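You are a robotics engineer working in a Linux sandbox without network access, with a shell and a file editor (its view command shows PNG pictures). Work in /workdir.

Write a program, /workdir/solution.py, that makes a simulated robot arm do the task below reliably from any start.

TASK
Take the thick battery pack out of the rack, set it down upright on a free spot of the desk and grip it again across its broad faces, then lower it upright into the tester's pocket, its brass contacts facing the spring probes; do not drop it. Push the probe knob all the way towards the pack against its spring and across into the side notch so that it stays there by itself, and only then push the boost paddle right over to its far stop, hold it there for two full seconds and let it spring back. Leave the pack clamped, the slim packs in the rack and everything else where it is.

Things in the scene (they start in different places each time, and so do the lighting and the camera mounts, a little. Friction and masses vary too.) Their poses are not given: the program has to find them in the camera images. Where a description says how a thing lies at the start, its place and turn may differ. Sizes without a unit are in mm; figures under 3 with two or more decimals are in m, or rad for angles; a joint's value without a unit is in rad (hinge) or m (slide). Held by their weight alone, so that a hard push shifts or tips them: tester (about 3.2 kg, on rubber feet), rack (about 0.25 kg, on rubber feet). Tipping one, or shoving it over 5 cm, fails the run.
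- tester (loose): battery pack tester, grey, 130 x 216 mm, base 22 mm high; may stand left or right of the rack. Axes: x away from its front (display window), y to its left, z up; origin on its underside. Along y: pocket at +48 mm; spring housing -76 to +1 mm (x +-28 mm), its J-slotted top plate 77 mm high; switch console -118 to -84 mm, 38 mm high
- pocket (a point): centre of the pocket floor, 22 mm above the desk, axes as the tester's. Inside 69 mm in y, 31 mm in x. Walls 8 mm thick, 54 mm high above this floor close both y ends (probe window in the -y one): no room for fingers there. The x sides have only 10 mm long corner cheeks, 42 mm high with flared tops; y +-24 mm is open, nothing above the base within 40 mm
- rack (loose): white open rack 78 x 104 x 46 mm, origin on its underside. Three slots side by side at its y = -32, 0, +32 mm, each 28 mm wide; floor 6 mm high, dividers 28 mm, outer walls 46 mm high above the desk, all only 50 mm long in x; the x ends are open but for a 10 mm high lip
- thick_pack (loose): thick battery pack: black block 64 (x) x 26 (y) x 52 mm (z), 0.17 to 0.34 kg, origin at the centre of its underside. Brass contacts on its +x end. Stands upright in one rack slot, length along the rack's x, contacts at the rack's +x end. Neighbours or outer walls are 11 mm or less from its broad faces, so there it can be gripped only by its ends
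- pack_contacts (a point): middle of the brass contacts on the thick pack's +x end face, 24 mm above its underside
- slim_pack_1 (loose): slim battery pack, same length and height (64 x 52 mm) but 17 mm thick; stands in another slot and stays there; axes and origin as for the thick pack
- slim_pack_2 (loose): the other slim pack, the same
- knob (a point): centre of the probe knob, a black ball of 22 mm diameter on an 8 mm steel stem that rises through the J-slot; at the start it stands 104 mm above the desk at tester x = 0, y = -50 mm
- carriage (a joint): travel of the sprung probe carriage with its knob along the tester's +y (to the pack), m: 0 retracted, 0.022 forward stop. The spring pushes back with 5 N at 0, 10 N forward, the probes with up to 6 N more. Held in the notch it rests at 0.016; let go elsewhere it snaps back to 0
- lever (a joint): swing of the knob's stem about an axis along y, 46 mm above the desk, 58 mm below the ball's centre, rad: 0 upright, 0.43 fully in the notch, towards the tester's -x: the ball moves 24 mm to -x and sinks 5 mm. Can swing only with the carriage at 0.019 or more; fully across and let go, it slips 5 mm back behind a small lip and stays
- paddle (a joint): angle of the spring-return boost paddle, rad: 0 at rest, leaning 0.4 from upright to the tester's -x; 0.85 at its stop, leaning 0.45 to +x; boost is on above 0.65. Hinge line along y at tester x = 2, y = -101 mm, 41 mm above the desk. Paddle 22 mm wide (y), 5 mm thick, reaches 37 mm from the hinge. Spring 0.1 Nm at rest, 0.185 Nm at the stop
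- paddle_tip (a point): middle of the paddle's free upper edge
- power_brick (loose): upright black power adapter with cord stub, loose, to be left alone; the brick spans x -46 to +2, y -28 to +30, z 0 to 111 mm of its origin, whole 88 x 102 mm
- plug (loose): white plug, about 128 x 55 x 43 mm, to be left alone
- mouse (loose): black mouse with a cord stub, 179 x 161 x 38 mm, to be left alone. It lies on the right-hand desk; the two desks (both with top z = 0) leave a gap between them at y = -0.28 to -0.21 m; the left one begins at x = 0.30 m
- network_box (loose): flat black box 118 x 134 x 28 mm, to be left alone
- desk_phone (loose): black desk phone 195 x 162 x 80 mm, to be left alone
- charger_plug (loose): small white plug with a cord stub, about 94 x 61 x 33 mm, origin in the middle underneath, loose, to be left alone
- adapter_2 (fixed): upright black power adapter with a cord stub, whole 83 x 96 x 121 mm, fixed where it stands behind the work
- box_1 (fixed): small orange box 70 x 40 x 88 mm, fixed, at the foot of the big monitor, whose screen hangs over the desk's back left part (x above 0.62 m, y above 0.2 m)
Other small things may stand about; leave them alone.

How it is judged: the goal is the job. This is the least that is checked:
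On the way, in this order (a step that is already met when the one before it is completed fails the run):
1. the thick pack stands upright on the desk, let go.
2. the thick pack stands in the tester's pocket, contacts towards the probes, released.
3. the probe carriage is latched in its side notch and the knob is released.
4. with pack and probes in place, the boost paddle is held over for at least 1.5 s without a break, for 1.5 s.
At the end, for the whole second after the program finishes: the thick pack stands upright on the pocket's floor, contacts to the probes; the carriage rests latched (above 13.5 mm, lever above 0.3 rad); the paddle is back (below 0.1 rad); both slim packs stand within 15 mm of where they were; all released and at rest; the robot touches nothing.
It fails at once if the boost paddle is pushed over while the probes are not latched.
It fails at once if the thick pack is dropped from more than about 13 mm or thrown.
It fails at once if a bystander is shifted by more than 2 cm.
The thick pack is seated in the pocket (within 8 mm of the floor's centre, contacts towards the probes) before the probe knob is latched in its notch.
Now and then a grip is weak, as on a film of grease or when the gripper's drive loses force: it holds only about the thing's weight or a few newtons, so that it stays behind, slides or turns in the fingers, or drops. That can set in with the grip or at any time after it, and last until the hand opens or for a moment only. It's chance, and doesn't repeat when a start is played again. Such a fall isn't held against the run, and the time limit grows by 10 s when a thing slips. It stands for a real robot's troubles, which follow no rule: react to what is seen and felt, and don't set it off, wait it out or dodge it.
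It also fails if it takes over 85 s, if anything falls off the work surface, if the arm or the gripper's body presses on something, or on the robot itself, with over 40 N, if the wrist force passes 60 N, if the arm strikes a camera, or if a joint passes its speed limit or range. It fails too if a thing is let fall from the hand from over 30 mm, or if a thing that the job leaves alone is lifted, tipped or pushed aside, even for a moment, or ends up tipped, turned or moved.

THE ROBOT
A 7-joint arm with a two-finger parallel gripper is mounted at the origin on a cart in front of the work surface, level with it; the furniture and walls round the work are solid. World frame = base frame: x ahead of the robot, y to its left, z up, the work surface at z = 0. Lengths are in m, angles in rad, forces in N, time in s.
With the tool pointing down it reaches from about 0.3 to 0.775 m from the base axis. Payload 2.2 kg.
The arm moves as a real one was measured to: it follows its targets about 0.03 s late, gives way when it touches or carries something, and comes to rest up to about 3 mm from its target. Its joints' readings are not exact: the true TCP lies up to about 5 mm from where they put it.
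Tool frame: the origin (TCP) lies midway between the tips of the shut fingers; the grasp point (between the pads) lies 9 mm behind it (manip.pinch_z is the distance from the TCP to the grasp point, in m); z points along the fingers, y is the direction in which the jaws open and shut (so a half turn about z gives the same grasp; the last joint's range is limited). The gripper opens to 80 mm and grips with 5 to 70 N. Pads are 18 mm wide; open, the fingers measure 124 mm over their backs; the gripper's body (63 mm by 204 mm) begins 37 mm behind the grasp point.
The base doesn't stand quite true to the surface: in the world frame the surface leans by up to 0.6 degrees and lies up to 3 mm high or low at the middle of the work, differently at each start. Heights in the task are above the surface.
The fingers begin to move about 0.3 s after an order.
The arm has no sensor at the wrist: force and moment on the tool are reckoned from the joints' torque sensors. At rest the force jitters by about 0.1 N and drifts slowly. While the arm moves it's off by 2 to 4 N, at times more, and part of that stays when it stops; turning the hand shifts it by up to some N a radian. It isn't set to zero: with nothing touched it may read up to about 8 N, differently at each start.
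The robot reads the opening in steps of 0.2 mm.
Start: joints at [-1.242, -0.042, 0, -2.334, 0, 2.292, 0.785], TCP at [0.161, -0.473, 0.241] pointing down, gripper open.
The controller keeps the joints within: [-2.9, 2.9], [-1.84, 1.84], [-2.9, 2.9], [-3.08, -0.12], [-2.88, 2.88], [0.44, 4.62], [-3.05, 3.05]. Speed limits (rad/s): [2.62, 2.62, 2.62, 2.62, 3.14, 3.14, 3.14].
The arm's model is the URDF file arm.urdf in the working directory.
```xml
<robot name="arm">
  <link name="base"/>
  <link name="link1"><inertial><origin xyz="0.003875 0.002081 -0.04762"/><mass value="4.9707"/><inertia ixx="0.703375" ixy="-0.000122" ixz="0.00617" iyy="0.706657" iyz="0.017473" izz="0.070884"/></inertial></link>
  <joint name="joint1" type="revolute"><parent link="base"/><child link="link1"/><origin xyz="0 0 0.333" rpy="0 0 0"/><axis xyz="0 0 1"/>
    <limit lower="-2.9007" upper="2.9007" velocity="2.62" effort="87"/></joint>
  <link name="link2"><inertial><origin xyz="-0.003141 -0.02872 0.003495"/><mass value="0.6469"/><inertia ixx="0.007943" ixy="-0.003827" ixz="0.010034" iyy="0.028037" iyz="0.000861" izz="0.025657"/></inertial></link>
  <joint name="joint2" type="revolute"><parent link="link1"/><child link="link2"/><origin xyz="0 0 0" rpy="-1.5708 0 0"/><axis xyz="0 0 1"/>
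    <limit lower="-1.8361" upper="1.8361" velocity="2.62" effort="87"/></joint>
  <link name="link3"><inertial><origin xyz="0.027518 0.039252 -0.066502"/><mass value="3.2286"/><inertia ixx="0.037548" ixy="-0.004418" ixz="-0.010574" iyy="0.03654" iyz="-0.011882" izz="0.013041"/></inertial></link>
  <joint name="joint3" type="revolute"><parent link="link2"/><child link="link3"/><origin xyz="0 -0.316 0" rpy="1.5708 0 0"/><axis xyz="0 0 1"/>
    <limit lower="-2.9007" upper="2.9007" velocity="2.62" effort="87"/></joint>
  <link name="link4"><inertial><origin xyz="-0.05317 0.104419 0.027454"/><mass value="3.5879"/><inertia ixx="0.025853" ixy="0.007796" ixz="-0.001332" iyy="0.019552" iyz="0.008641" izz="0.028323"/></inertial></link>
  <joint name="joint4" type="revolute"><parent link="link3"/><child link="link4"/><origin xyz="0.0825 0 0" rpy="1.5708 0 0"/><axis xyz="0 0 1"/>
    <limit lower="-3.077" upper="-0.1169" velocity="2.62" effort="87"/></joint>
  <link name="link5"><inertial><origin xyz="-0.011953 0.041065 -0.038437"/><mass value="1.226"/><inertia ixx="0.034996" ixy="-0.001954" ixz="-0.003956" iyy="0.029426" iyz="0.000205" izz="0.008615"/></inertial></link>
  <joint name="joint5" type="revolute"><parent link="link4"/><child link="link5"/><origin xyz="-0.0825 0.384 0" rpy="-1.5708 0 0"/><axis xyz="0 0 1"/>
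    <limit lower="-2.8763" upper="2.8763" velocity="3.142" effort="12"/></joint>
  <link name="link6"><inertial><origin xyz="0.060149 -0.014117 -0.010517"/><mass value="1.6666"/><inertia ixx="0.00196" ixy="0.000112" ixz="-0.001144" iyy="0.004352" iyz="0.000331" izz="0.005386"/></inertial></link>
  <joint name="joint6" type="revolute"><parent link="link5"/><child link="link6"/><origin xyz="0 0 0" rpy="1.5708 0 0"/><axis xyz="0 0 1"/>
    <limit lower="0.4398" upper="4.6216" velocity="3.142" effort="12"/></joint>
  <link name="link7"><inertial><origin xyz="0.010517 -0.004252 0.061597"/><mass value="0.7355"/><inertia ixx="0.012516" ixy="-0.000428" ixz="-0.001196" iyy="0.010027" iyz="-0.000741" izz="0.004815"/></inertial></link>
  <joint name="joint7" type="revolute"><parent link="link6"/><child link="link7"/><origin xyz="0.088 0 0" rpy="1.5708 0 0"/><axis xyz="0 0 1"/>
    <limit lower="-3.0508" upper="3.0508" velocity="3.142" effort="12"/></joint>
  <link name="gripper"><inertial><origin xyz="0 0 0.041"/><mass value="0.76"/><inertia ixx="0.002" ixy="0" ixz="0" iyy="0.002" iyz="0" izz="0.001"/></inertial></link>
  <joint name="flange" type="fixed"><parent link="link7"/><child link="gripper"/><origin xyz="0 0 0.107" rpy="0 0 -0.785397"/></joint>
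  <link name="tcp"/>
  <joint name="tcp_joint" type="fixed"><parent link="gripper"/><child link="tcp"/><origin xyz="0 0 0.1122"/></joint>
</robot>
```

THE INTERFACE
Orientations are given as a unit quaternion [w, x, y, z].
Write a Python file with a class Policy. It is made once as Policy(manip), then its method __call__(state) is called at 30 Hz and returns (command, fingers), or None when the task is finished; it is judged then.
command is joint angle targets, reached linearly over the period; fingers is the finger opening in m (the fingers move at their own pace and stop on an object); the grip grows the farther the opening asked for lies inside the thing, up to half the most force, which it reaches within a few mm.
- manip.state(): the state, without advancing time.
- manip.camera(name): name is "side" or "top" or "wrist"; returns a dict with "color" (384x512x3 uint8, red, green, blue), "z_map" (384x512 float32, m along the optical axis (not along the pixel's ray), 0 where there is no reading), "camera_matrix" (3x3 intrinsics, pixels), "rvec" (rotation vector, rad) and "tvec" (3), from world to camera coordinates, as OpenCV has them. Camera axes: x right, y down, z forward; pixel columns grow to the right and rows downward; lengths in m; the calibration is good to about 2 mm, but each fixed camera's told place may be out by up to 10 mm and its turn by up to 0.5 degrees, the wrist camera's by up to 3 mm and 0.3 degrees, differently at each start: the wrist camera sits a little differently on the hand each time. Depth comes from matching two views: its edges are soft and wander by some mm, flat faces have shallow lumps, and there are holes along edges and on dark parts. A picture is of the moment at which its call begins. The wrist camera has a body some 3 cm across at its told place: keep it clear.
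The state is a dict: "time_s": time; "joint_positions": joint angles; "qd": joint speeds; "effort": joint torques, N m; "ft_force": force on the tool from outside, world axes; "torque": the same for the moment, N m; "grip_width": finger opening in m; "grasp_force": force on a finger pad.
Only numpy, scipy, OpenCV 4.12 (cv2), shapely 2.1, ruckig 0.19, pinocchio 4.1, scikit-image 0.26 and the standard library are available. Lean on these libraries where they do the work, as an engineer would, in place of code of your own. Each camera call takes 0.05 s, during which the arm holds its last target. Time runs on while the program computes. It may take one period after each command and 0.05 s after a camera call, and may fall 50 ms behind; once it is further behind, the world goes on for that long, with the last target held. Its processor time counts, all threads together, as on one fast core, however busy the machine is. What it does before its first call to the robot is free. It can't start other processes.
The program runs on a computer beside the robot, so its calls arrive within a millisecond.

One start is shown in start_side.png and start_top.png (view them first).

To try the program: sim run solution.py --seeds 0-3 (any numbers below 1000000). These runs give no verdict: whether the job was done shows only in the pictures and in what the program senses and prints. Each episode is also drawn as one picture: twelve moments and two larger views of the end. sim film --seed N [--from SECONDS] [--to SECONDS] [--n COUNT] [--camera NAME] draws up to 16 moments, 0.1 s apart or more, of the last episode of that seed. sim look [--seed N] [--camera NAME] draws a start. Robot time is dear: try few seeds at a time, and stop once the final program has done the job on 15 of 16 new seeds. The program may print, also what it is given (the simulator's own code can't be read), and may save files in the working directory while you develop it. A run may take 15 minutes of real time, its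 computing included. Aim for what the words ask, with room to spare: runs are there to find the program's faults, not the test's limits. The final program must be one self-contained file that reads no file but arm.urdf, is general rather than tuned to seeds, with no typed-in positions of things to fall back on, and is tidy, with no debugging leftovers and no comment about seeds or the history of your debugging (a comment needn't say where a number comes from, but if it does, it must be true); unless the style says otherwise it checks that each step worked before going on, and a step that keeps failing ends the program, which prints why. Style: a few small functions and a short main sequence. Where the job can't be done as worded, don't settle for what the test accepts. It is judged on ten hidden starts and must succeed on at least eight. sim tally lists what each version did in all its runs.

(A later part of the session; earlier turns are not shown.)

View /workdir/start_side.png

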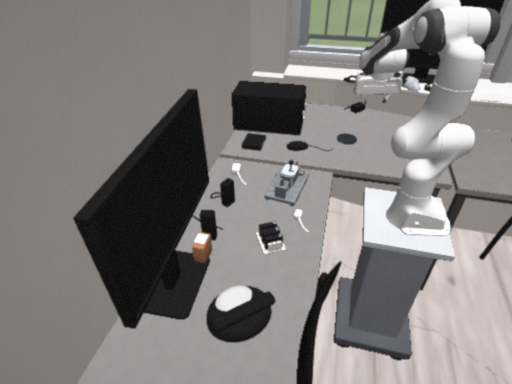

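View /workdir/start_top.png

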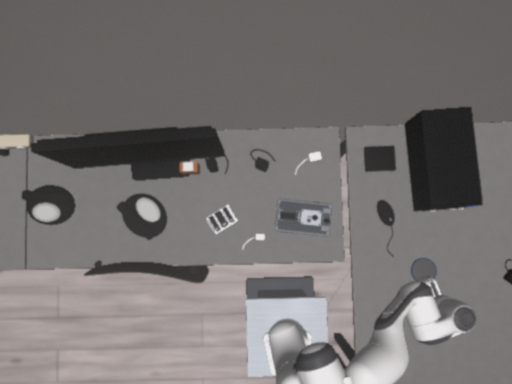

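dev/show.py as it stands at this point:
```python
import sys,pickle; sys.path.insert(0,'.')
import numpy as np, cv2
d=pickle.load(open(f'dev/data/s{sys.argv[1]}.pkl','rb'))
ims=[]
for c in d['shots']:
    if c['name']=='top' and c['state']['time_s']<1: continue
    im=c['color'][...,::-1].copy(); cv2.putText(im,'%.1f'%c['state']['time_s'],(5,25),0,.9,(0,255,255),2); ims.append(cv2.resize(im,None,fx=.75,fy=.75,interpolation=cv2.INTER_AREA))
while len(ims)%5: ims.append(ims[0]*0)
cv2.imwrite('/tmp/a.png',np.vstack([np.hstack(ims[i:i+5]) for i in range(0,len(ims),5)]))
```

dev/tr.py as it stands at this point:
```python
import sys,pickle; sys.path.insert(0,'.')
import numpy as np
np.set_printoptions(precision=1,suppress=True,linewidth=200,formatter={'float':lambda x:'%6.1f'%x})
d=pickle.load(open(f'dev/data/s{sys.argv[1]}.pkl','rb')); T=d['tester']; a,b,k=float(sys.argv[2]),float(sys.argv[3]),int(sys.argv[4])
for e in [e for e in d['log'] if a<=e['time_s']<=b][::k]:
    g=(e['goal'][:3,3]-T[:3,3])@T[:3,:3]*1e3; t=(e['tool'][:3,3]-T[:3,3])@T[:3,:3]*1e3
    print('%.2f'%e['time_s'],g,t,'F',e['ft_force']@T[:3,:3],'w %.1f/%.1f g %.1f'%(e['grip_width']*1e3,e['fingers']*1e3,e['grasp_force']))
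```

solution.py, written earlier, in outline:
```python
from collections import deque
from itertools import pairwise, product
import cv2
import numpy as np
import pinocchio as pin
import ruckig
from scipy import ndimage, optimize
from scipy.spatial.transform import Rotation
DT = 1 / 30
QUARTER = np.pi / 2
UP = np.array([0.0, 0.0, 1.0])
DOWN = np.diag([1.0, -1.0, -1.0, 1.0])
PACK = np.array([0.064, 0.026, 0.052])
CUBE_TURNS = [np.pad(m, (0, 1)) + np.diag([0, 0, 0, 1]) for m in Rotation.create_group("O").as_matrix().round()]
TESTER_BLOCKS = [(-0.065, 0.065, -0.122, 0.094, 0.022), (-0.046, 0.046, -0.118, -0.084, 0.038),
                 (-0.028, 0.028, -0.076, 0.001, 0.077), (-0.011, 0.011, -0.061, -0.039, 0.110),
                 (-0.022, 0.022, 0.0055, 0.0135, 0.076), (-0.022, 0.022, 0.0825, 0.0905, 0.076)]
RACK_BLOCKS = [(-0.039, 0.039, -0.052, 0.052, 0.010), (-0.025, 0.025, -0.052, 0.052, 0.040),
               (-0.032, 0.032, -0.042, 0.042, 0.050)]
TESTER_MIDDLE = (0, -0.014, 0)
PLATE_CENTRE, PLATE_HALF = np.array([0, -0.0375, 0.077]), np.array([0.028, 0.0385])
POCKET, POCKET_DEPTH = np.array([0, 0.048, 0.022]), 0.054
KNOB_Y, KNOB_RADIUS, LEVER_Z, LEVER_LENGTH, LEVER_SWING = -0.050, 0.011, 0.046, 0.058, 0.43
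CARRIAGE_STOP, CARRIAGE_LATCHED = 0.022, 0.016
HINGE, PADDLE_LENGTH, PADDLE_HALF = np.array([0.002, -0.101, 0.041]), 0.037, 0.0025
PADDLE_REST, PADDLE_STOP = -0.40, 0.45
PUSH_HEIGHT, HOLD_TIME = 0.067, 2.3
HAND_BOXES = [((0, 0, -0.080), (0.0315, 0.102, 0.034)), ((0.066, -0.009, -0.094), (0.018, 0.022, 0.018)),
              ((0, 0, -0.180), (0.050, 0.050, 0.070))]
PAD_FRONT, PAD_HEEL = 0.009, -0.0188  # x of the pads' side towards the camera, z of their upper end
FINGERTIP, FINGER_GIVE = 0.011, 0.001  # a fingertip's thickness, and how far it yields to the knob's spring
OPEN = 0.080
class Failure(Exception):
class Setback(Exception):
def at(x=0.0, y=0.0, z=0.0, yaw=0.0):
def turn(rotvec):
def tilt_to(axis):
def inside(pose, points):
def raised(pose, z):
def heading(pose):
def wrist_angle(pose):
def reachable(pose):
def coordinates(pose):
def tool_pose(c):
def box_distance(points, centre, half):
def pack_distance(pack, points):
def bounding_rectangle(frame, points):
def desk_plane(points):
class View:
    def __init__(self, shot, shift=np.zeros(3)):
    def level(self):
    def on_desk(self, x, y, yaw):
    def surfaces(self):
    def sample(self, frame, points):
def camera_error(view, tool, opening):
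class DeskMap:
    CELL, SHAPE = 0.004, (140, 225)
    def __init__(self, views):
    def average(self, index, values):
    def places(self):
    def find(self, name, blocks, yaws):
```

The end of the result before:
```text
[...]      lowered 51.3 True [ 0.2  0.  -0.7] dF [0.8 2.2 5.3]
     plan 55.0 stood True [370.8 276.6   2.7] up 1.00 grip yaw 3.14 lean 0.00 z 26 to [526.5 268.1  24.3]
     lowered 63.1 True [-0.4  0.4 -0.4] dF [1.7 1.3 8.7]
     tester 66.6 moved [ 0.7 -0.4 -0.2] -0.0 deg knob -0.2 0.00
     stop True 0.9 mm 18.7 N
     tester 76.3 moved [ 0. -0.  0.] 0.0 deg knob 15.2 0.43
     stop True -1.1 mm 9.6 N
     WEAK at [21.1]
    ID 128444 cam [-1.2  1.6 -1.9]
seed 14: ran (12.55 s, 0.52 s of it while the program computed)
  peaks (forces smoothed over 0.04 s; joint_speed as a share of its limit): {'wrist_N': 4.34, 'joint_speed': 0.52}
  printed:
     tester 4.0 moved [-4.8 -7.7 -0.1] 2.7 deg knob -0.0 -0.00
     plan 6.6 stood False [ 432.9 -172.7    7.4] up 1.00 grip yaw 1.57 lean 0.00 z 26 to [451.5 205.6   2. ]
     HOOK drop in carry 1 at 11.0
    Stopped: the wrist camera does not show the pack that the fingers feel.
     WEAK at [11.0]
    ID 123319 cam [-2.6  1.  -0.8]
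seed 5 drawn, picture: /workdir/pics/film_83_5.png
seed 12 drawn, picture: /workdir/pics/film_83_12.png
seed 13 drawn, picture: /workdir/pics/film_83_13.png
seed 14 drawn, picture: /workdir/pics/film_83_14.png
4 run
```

```bash
cd /workdir; python dev/show.py 5; cp /tmp/a.png /tmp/b.png; python dev/tr.py 5 22 25.5 3; python dev/tr.py 12 42 44 2;  python dev/show.py 12
```

View /tmp/b.png

View /tmp/a.png

View /workdir/pics/film_83_13.png

```text
22.00 [  70.5  -89.2  128.0] [  74.5  -99.2  126.4] F [   5.9   -6.3   -3.1] w 25.8/18.0 g 35.0
22.10 [  62.7  -74.1  127.8] [  66.7  -84.1  126.3] F [   5.5   -6.8   -2.6] w 25.8/18.0 g 35.0
22.20 [  54.8  -58.9  127.6] [  58.7  -68.8  126.4] F [   5.6   -7.2   -3.7] w 25.8/18.0 g 35.0
22.30 [  47.0  -43.7  127.5] [  50.8  -53.7  126.1] F [   5.3   -5.6   -2.3] w 25.8/18.0 g 35.0
22.40 [  40.9  -31.9  127.3] [  43.2  -38.5  126.3] F [   4.5   -7.8   -0.1] w 26.6/18.0 g 0.0
22.50 [  39.8  -29.7  127.3] [  38.0  -27.3  127.4] F [   2.5   -6.2   -0.1] w 26.8/18.0 g 0.0
22.81 [  39.7  -29.7  127.7] [  41.1  -30.9  127.1] F [   4.1   -6.7   -0.2] w 18.0/18.0 g 0.0
22.91 [  39.7  -29.7  127.8] [  39.6  -29.3  127.1] F [   3.8   -7.0   -0.8] w 18.0/48.0 g 0.0
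23.01 [  39.7  -29.7  127.8] [  39.6  -29.4  127.1] F [   4.1   -7.2   -1.0] w 18.0/48.0 g 0.0
23.11 [  39.7  -29.7  127.8] [  39.7  -29.4  127.1] F [   4.2   -7.4   -1.1] w 18.0/48.0 g 0.0
23.21 [  39.7  -29.7  127.8] [  39.7  -29.5  127.1] F [   4.2   -7.4   -1.1] w 19.2/48.0 g 0.0
23.31 [  39.7  -29.7  127.8] [  39.7  -29.4  127.1] F [   4.1   -7.5   -1.1] w 27.3/48.0 g 0.0
23.41 [  39.7  -29.7  127.8] [  39.7  -29.5  127.1] F [   4.1   -7.4   -1.0] w 36.9/48.0 g 0.0
23.51 [  39.7  -29.7  127.8] [  39.7  -29.5  127.1] F [   4.2   -7.5   -0.9] w 45.8/48.0 g 0.0
23.61 [  39.7  -29.7  129.1] [  39.7  -29.4  127.1] F [   4.0   -7.7   -1.1] w 47.7/48.0 g 0.0
23.71 [  39.7  -29.6  135.0] [  39.9  -29.2  128.5] F [   3.6   -7.9   -1.7] w 48.0/48.0 g 0.0
23.81 [  39.6  -29.6  145.1] [  40.3  -28.8  136.0] F [   4.4   -9.6   -2.2] w 48.0/48.0 g 0.0
23.91 [  39.5  -29.5  156.0] [  40.2  -28.8  149.6] F [   4.8   -8.0   -0.2] w 48.0/48.0 g 0.0
24.01 [  39.4  -29.4  164.3] [  39.4  -29.3  162.2] F [   3.7   -8.1    0.1] w 48.0/48.0 g 0.0
24.11 [  39.4  -29.4  167.4] [  39.1  -29.5  168.2] F [   3.5   -8.8   -0.1] w 48.0/48.0 g 0.0
24.21 [  39.4  -29.4  167.8] [  39.1  -29.5  168.4] F [   3.5   -9.1   -0.4] w 48.0/48.0 g 0.0
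24.31 [  39.8  -29.8  167.8] [  39.0  -29.7  167.7] F [   3.5   -9.3   -0.9] w 48.0/80.0 g 0.0
24.41 [  42.2  -32.9  167.8] [  39.7  -30.4  167.6] F [   2.7   -8.4   -0.9] w 48.0/80.0 g 0.0
24.51 [  46.9  -38.7  167.9] [  43.1  -34.0  167.7] F [   2.0   -7.9   -0.5] w 48.0/80.0 g 0.0
24.61 [  51.7  -44.6  167.5] [  49.6  -41.1  167.7] F [   3.7   -8.3   -1.5] w 51.4/80.0 g 0.0
24.71 [  54.4  -48.0  163.7] [  54.9  -47.9  167.2] F [   4.5   -8.5   -0.0] w 60.5/80.0 g 0.0
24.81 [  54.9  -48.7  155.7] [  55.3  -50.1  163.4] F [   5.1   -8.7    0.8] w 70.4/80.0 g 0.0
24.91 [  55.0  -48.8  146.7] [  53.7  -49.0  153.3] F [   4.5   -7.7   -1.4] w 78.5/80.0 g 0.0
25.01 [  55.1  -48.8  140.2] [  54.1  -48.3  141.8] F [   4.0   -7.6   -1.1] w 79.7/80.0 g 0.0
25.11 [  55.1  -48.8  138.2] [  55.0  -48.2  136.2] F [   5.8   -7.9   -1.8] w 80.0/80.0 g 0.0
25.21 [  55.1  -48.8  138.1] [  55.4  -48.1  137.2] F [   5.7   -8.1   -0.9] w 80.0/80.0 g 0.0
25.31 [  55.1  -48.8  138.1] [  55.5  -47.9  138.5] F [   5.0   -8.2   -0.6] w 80.0/80.0 g 0.0
25.41 [  55.1  -48.8  138.2] [  55.2  -48.3  138.3] F [   4.9   -8.0   -1.0] w 80.0/80.0 g 0.0
42.02 [ 157.5 -325.0   11.5] [ 157.6 -324.9   10.4] F [  -0.6    2.3   -1.8] w 80.0/80.0 g 0.0
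42.09 [ 157.5 -325.0   11.5] [ 158.1 -324.8   10.6] F [  -1.2    2.5   -1.3] w 80.0/56.0 g 0.0
42.16 [ 157.5 -325.0   11.5] [ 158.9 -324.6   11.4] F [  -1.4    2.8   -0.9] w 80.0/56.0 g 0.0
42.23 [ 157.5 -325.0   11.5] [ 159.1 -324.6   11.7] F [  -1.4    2.6   -0.8] w 80.0/56.0 g 0.0
42.29 [ 157.5 -325.0   11.5] [ 158.9 -324.6   11.6] F [  -1.4    2.7   -0.8] w 80.0/56.0 g 0.0
42.36 [ 157.5 -325.0   11.5] [ 158.9 -324.6   11.6] F [  -1.5    2.7   -0.8] w 80.0/56.0 g 0.0
42.42 [ 157.5 -325.0   11.5] [ 158.9 -324.6   11.6] F [  -1.6    2.6   -0.8] w 76.5/56.0 g 0.0
42.49 [ 157.5 -325.0   11.5] [ 158.9 -324.7   11.6] F [  -1.6    2.6   -0.8] w 70.8/56.0 g 0.0
42.56 [ 157.5 -325.0   11.5] [ 158.8 -324.7   11.6] F [  -1.7    1.8   -0.6] w 64.2/56.0 g 0.1
42.62 [ 157.5 -325.0   11.7] [ 158.8 -324.7   11.6] F [  -1.8    2.3   -0.8] w 63.7/56.0 g 35.0
42.69 [ 157.5 -325.0   12.9] [ 158.8 -324.7   11.6] F [  -1.5    2.3   -1.2] w 63.7/56.0 g 35.0
42.76 [ 157.5 -325.0   15.6] [ 158.7 -324.7   11.7] F [  -1.8    2.4   -3.0] w 64.0/56.0 g 18.7
42.83 [ 157.5 -325.0   18.9] [ 158.7 -324.6   13.2] F [  -1.7    2.4   -3.7] w 64.0/56.0 g 13.7
42.89 [ 157.5 -325.0   21.7] [ 158.6 -324.7   16.9] F [  -0.4    1.9   -3.4] w 64.0/56.0 g 13.5
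42.96 [ 157.5 -325.0   23.2] [ 158.5 -324.7   21.6] F [   0.3    2.3   -3.9] w 63.7/56.0 g 13.5
43.02 [ 157.5 -325.0   23.5] [ 158.2 -324.7   24.9] F [   0.7    2.0   -2.9] w 63.5/56.0 g 13.4
43.09 [ 157.5 -325.0   23.5] [ 157.8 -324.8   25.5] F [   0.7    2.2   -1.5] w 63.0/56.0 g 13.5
43.21 [ 157.2 -324.7   23.5] [ 157.6 -324.7   25.2] F [   0.9    2.2   -1.7] w 63.2/56.0 g 13.5
43.27 [ 156.7 -324.4   23.5] [ 157.3 -324.7   25.0] F [   1.1    2.0   -1.7] w 63.2/56.0 g 13.5
43.34 [ 156.7 -324.4   23.5] [ 156.8 -324.5   24.6] F [   1.4    1.9   -1.6] w 63.5/56.0 g 13.5
43.41 [ 156.7 -324.4   23.4] [ 156.4 -324.4   24.3] F [   1.2    1.7   -1.7] w 63.5/56.0 g 13.5
43.48 [ 156.7 -324.4   22.4] [ 156.2 -324.3   24.0] F [   1.3    2.1   -1.3] w 63.5/56.0 g 13.5
43.54 [ 156.7 -324.4   21.2] [ 156.1 -324.2   23.6] F [   1.4    2.4   -1.2] w 63.7/56.0 g 13.5
43.61 [ 156.7 -324.4   20.0] [ 155.9 -324.2   22.4] F [   1.1    2.4   -0.6] w 63.7/56.0 g 13.5
43.67 [ 156.7 -324.4   18.8] [ 155.5 -324.3   20.8] F [   1.5    2.8   -0.4] w 63.7/56.0 g 13.5
43.74 [ 156.7 -324.4   17.6] [ 155.3 -324.3   19.2] F [   1.4    2.3   -0.6] w 63.7/56.0 g 13.5
43.81 [ 156.7 -324.4   16.4] [ 155.3 -324.3   18.0] F [   1.7    2.6    0.1] w 64.0/56.0 g 13.5
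43.88 [ 156.7 -324.4   15.6] [ 155.3 -324.3   16.9] F [   1.1    2.5   -0.0] w 64.0/56.0 g 13.5
43.94 [ 156.7 -324.4   15.6] [ 155.3 -324.3   16.1] F [   1.0    2.3   -0.5] w 64.0/56.0 g 13.5
```

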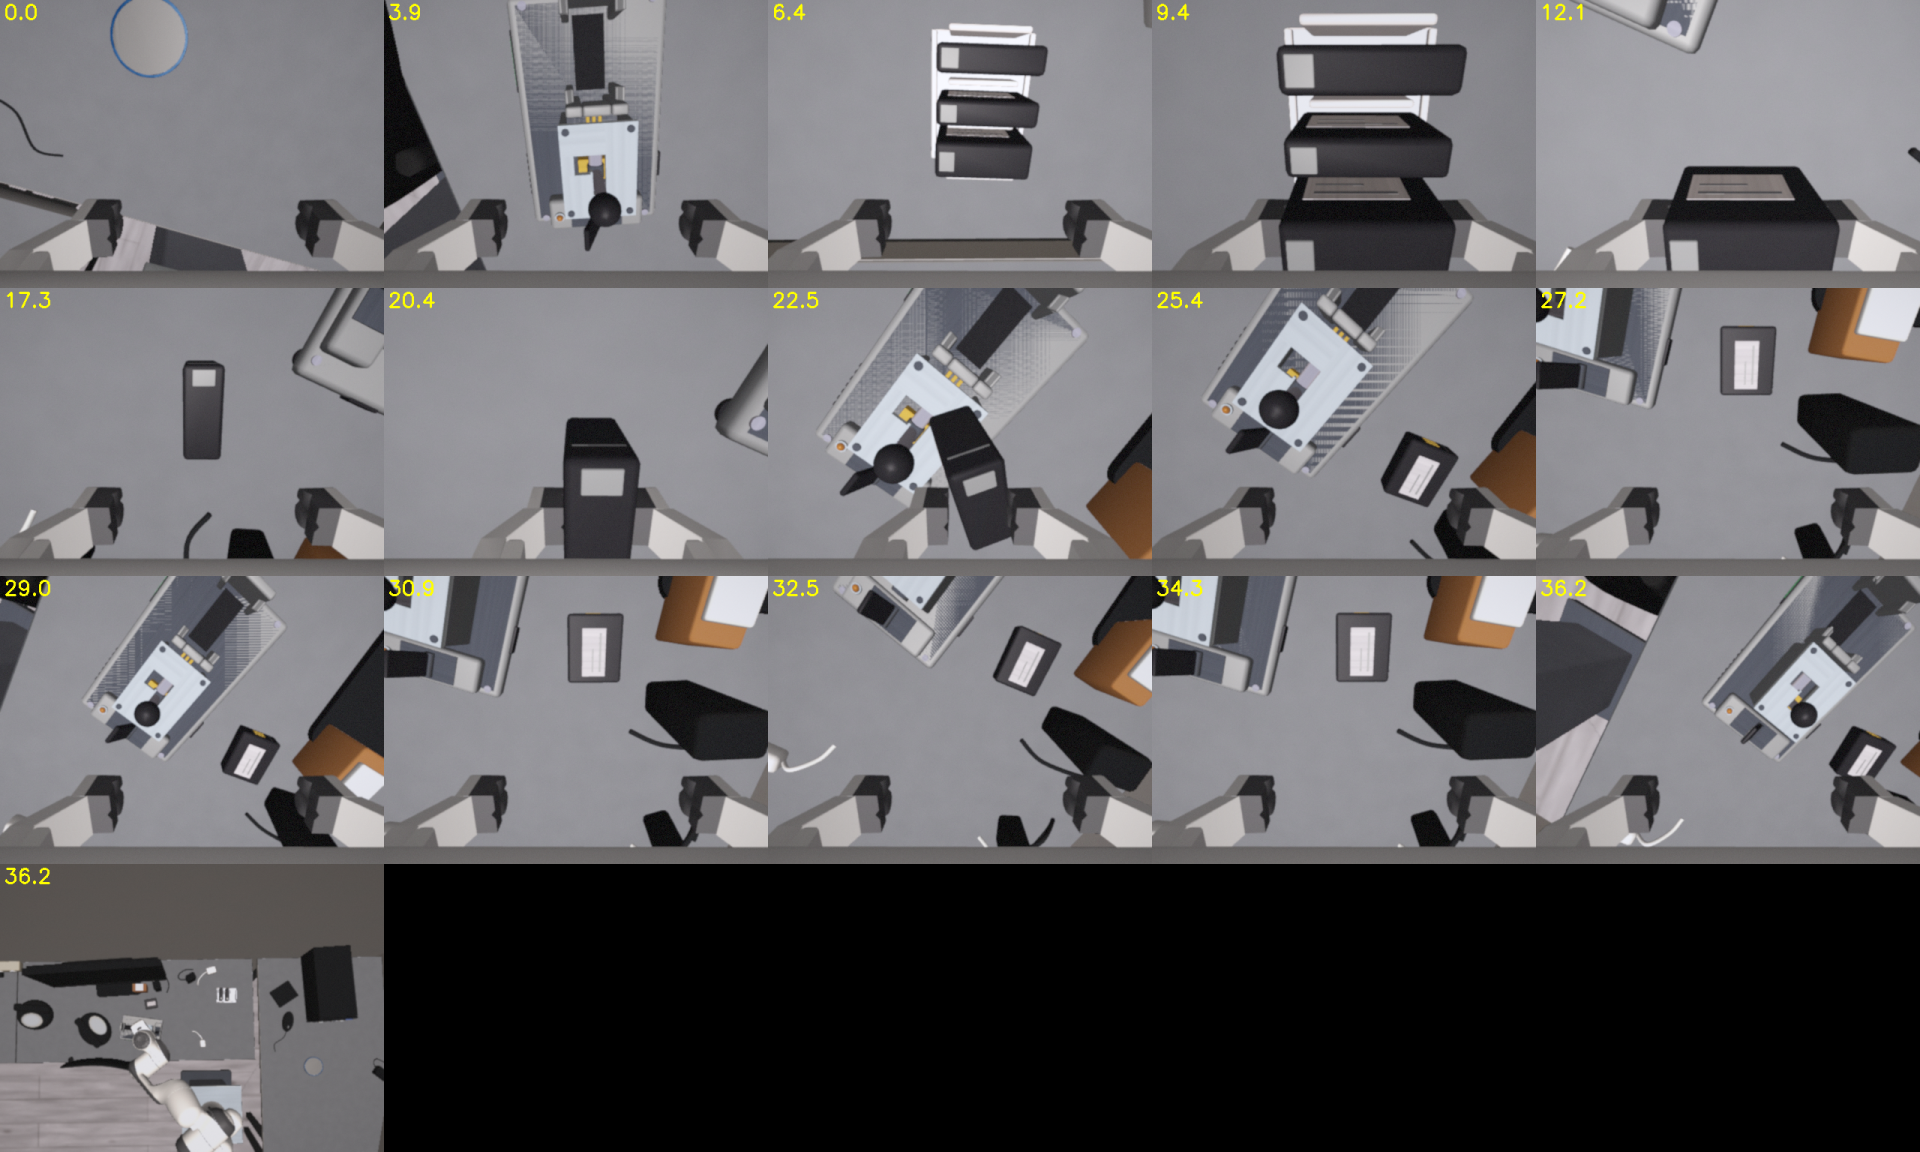

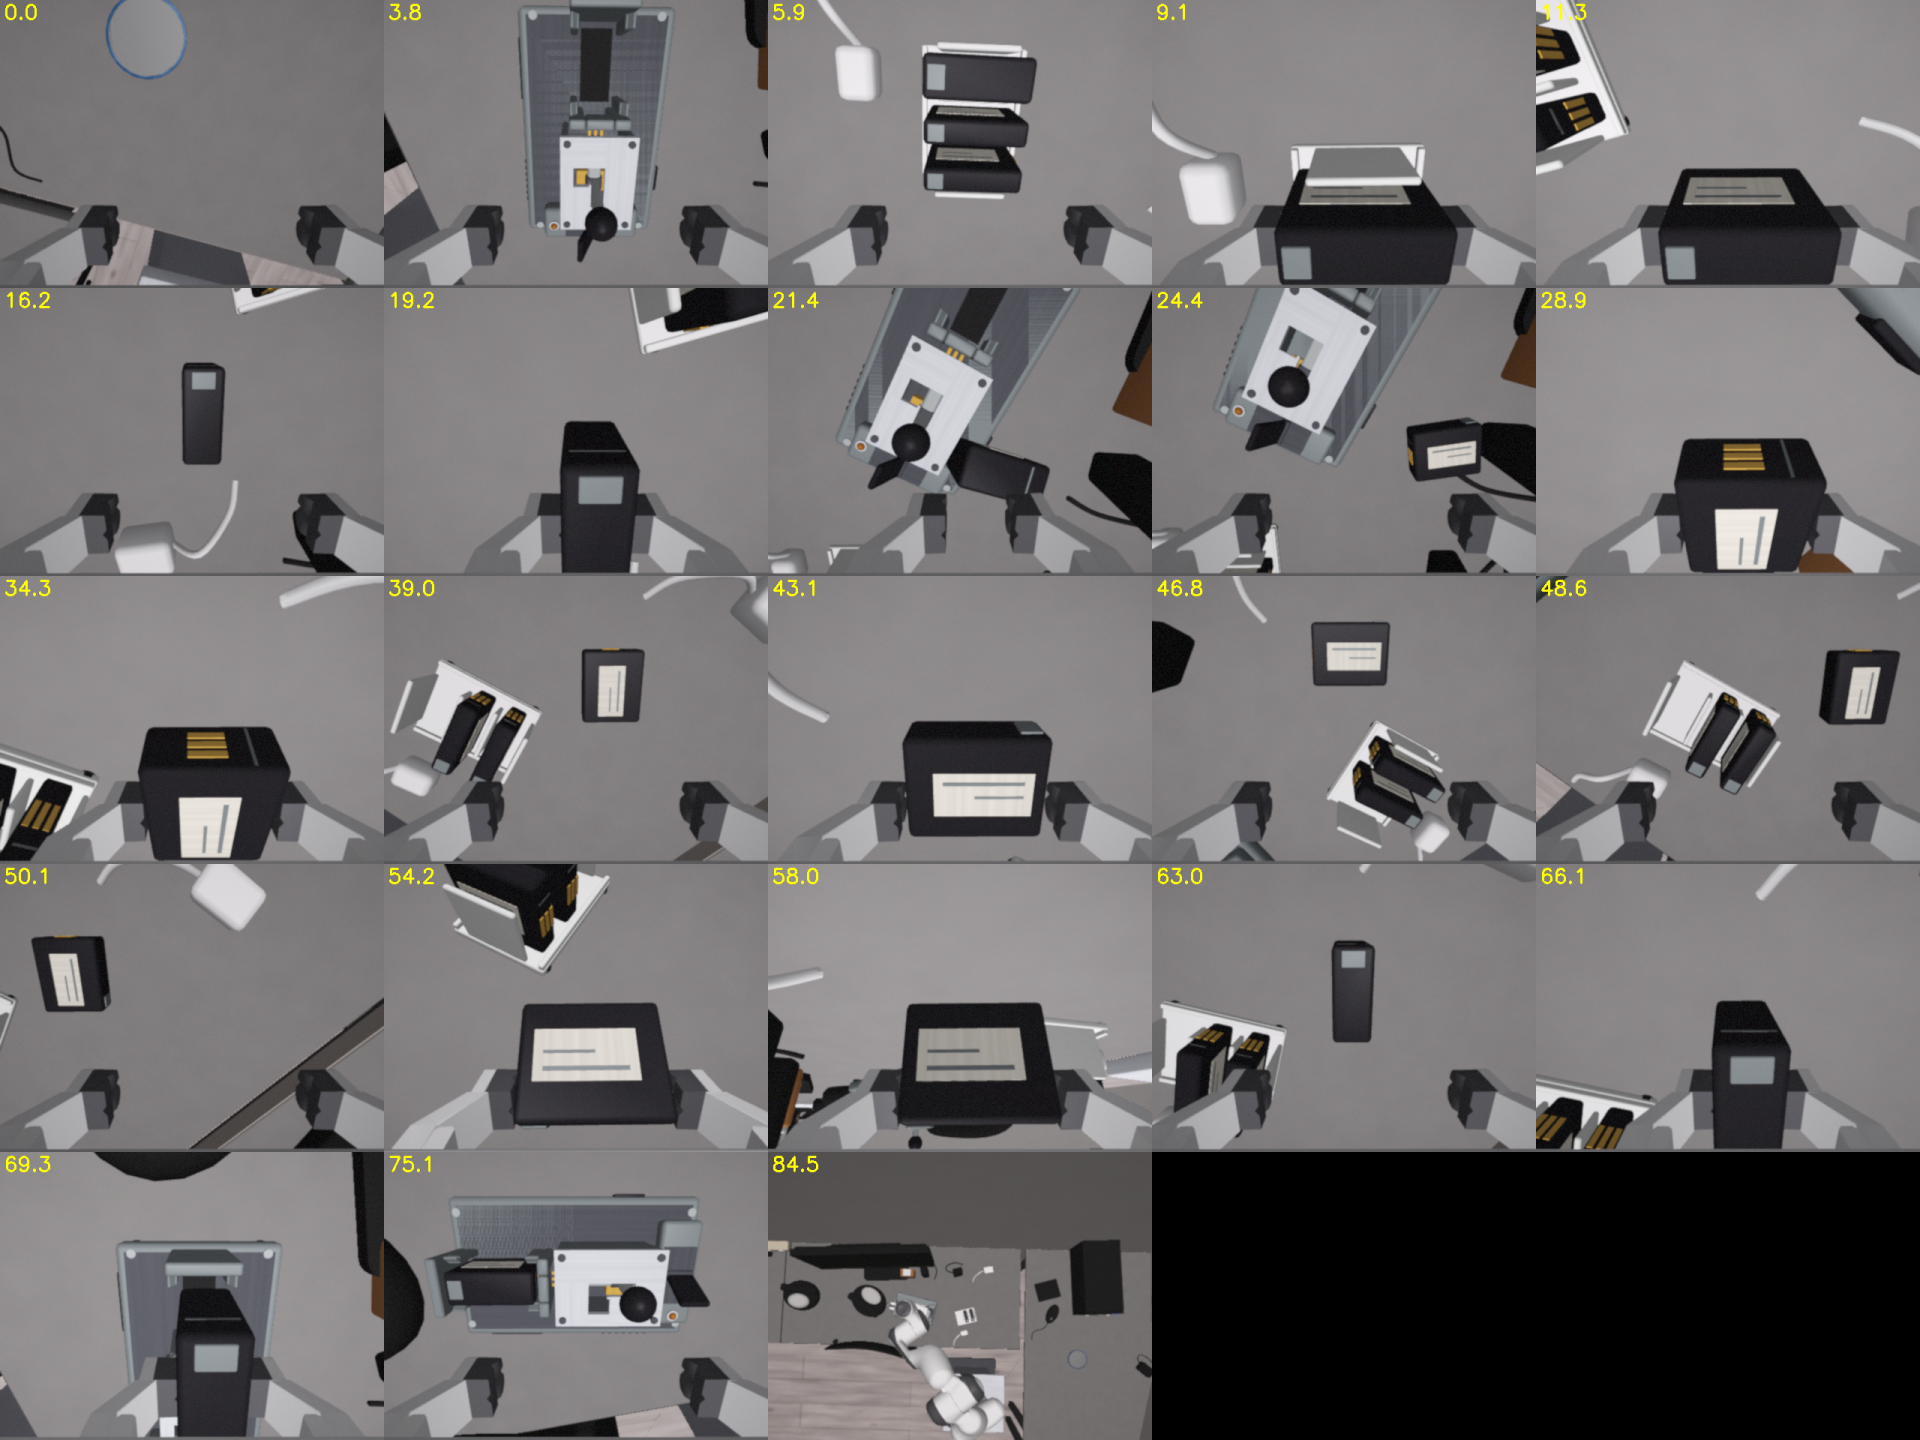

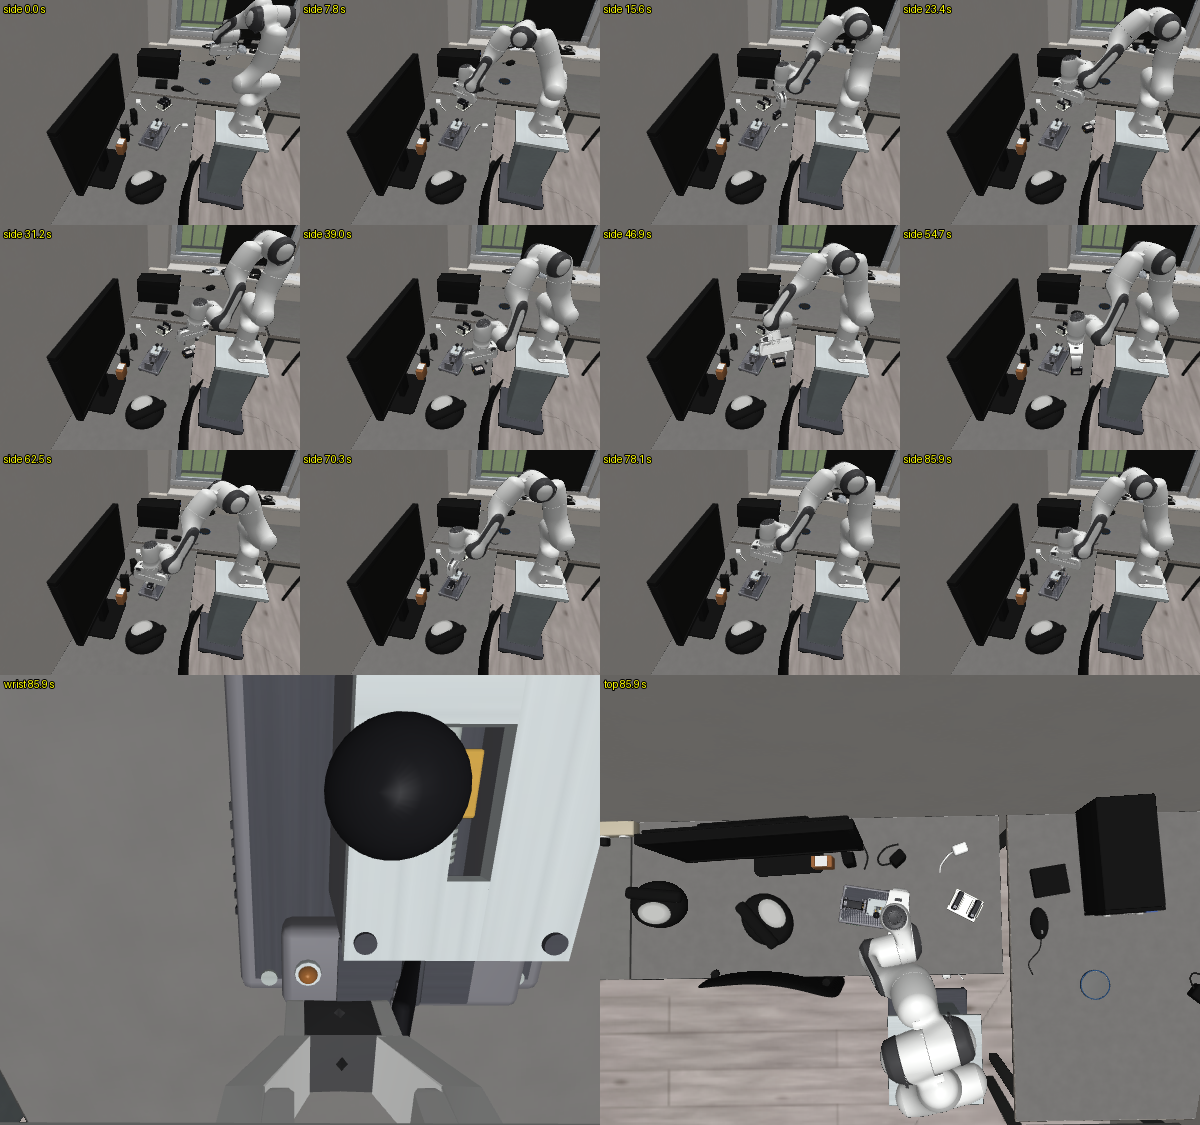

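```bash
cd /workdir; cat > dev/t8.py <<'E'
import sys,pickle,time,glob; sys.path.insert(0,'.')
from solution import *
np.set_printoptions(precision=2,suppress=True,linewidth=160)
class M:
    pinch_z=.0088
    def state(s): return d['log'][0]
def view(c):
    e=min(d['log'],key=lambda e:abs(e['time_s']-c['state']['time_s'])); T=e['tool']; return View(c,-T[:3,:3]@d['err']),T,e
for f in sorted(glob.glob('dev/data/s*.pkl')):
  d=pickle.load(open(f,'rb')); W=[c for c in d['shots'] if c['name']=='wrist']; out=[]
  for c in W[1:]:
    if c['state']['grasp_force']>1: continue
    v,T,e=view(c); v.level(); crisp=ndimage.morphological_gradient(v.height,7)<.004
    for name,h in (('rack',.058),('desk',.052),('flat',.026),('ball',.113)):
        k=crisp&(np.abs(v.height-h)<.002)&(inside(T,v.points)[...,2]>.01)&(np.linalg.norm(v.points[...,:2]-T[:2,3],axis=2)<.09)
        if name=='ball': k=(np.abs(v.height-h)<.003)&(np.linalg.norm(v.points[...,:2]-T[:2,3],axis=2)<.06)&(inside(T,v.points)[...,2]>.02)
        if k.sum()>(1200 if name!='ball' else 300): out.append('%s %.2f/%.2f'%(name,*(np.percentile(v.grey[k],[75 if name!='flat' else 50,97])/v.desk_grey)))
  print(f[9:],out)
d=pickle.load(open('dev/data/s12.pkl','rb')); W=[c for c in d['shots'] if c['name']=='wrist']
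r=Robot(M()); j=Job(r); j.map=DeskMap([View(c) for c in d['shots'] if c['name']=='top'][:2]); j.obstacles=j.map.obstacles(); j.tester=W[-1]['tester']
c=min(W,key=lambda c:abs(c['state']['time_s']-39)); v,T,e=view(c); r.state=e; r.goal=e['goal']; r.joints=np.array(e['joint_positions']); v.level()
for p in pack_poses(v,T[:2,3]):
    seen=v.surfaces(); seen=seen[inside(T,seen)[:,2]>.005]; o=np.vstack([seen,j.obstacles[j.obstacles[:,2]>.085]]); o=o[pack_distance(p,o)>.005]
    print(p[:3,3],p[:3,2],[(round(clearance(o,p@g),3),round(wrist_angle(p@g),2),r.can_reach(p@g),j.desk_place(v,p,g) is not None) for g in righting_grips(p)])
E
OMP_NUM_THREADS=1 python dev/t8.py
```

```text
s0.pkl ['ball 0.28/0.38', 'rack 0.37/1.04', 'desk 0.35/1.07', 'ball 0.28/0.37']
s1.pkl ['ball 0.28/0.34', 'rack 0.55/1.06', 'desk 0.43/1.06', 'ball 0.52/0.55']
s10.pkl ['ball 0.27/0.38', 'rack 0.42/1.20', 'rack 0.39/1.16', 'desk 0.39/1.17', 'ball 0.27/0.39']
s11.pkl ['ball 0.31/0.41', 'rack 0.32/0.99', 'desk 0.32/1.01', 'ball 0.31/0.43']
s12.pkl ['ball 0.27/0.45', 'rack 0.47/1.19', 'desk 0.48/1.21', 'ball 0.40/0.48', 'flat 0.37/1.69', 'ball 0.27/0.44', 'rack 0.30/0.33', 'flat 0.53/1.69', 'rack 0.28/0.48', 'flat 0.53/1.67', 'rack 0.40/1.06', 'desk 0.48/1.22', 'ball 0.28/0.49']
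s13.pkl ['ball 0.40/0.53', 'rack 0.58/1.21', 'desk 0.53/1.22', 'ball 0.46/0.57', 'flat 0.61/1.50', 'desk 0.50/1.17', 'ball 0.46/0.57']
s14.pkl ['ball 0.50/0.57', 'rack 0.62/1.23', 'rack 0.54/0.64']
s26.pkl ['ball 0.34/0.57', 'rack 0.61/1.35', 'desk 0.57/1.31', 'ball 0.35/0.59']
s3.pkl ['ball 0.30/0.53', 'rack 0.57/1.30', 'desk 0.57/1.31', 'ball 0.32/0.56']
s4.pkl ['ball 0.46/0.53', 'rack 0.52/1.20', 'desk 0.47/1.22', 'desk 0.48/1.23', 'ball 0.47/0.53']
s5.pkl ['ball 0.34/0.56', 'rack 0.56/1.36', 'desk 0.55/1.35', 'flat 0.39/1.56', 'ball 0.34/0.53', 'flat 0.65/1.53', 'ball 0.35/0.54', 'flat 0.65/1.53', 'flat 1.23/1.53', 'flat 0.65/1.53', 'ball 0.34/0.55']
s6.pkl ['ball 0.30/0.44', 'rack 0.49/1.19', 'desk 0.47/1.25', 'ball 0.30/0.47']
s7.pkl ['ball 0.33/0.48', 'rack 0.51/1.24', 'desk 0.52/1.28', 'ball 0.34/0.54']
s8.pkl ['ball 0.28/0.46', 'rack 0.50/1.30', 'desk 0.48/1.32', 'ball 0.29/0.50']
s9.pkl ['ball 0.51/0.58', 'rack 0.59/1.32', 'desk 0.55/1.35', 'ball 0.56/0.65']
[ 0.59 -0.02  0.02] [-0.71  0.7   0.  ] [(np.float64(-0.005), np.float64(1.55), False, False), (np.float64(-0.005), np.float64(-1.59), True, True), (np.float64(-0.011), np.float64(1.56), False, False), (np.float64(-0.011), np.float64(-1.58), True, True)]
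[0.55 0.01 0.02] [ 0.71 -0.7  -0.  ] [(np.float64(-0.003), np.float64(1.56), True, True), (np.float64(-0.003), np.float64(-1.59), True, True), (np.float64(-0.006), np.float64(1.55), True, True), (np.float64(-0.006), np.float64(-1.6), True, True)]
[0.55 0.01 0.02] [ 0.71 -0.7  -0.  ] [(np.float64(-0.003), np.float64(-1.59), True, True), (np.float64(-0.003), np.float64(1.56), True, True), (np.float64(-0.006), np.float64(-1.6), True, True), (np.float64(-0.006), np.float64(1.55), True, True)]
[ 0.59 -0.02  0.02] [-0.71  0.7   0.  ] [(np.float64(-0.005), np.float64(-1.59), True, True), (np.float64(-0.005), np.float64(1.55), False, False), (np.float64(-0.011), np.float64(-1.58), True, True), (np.float64(-0.011), np.float64(1.56), False, False)]
```

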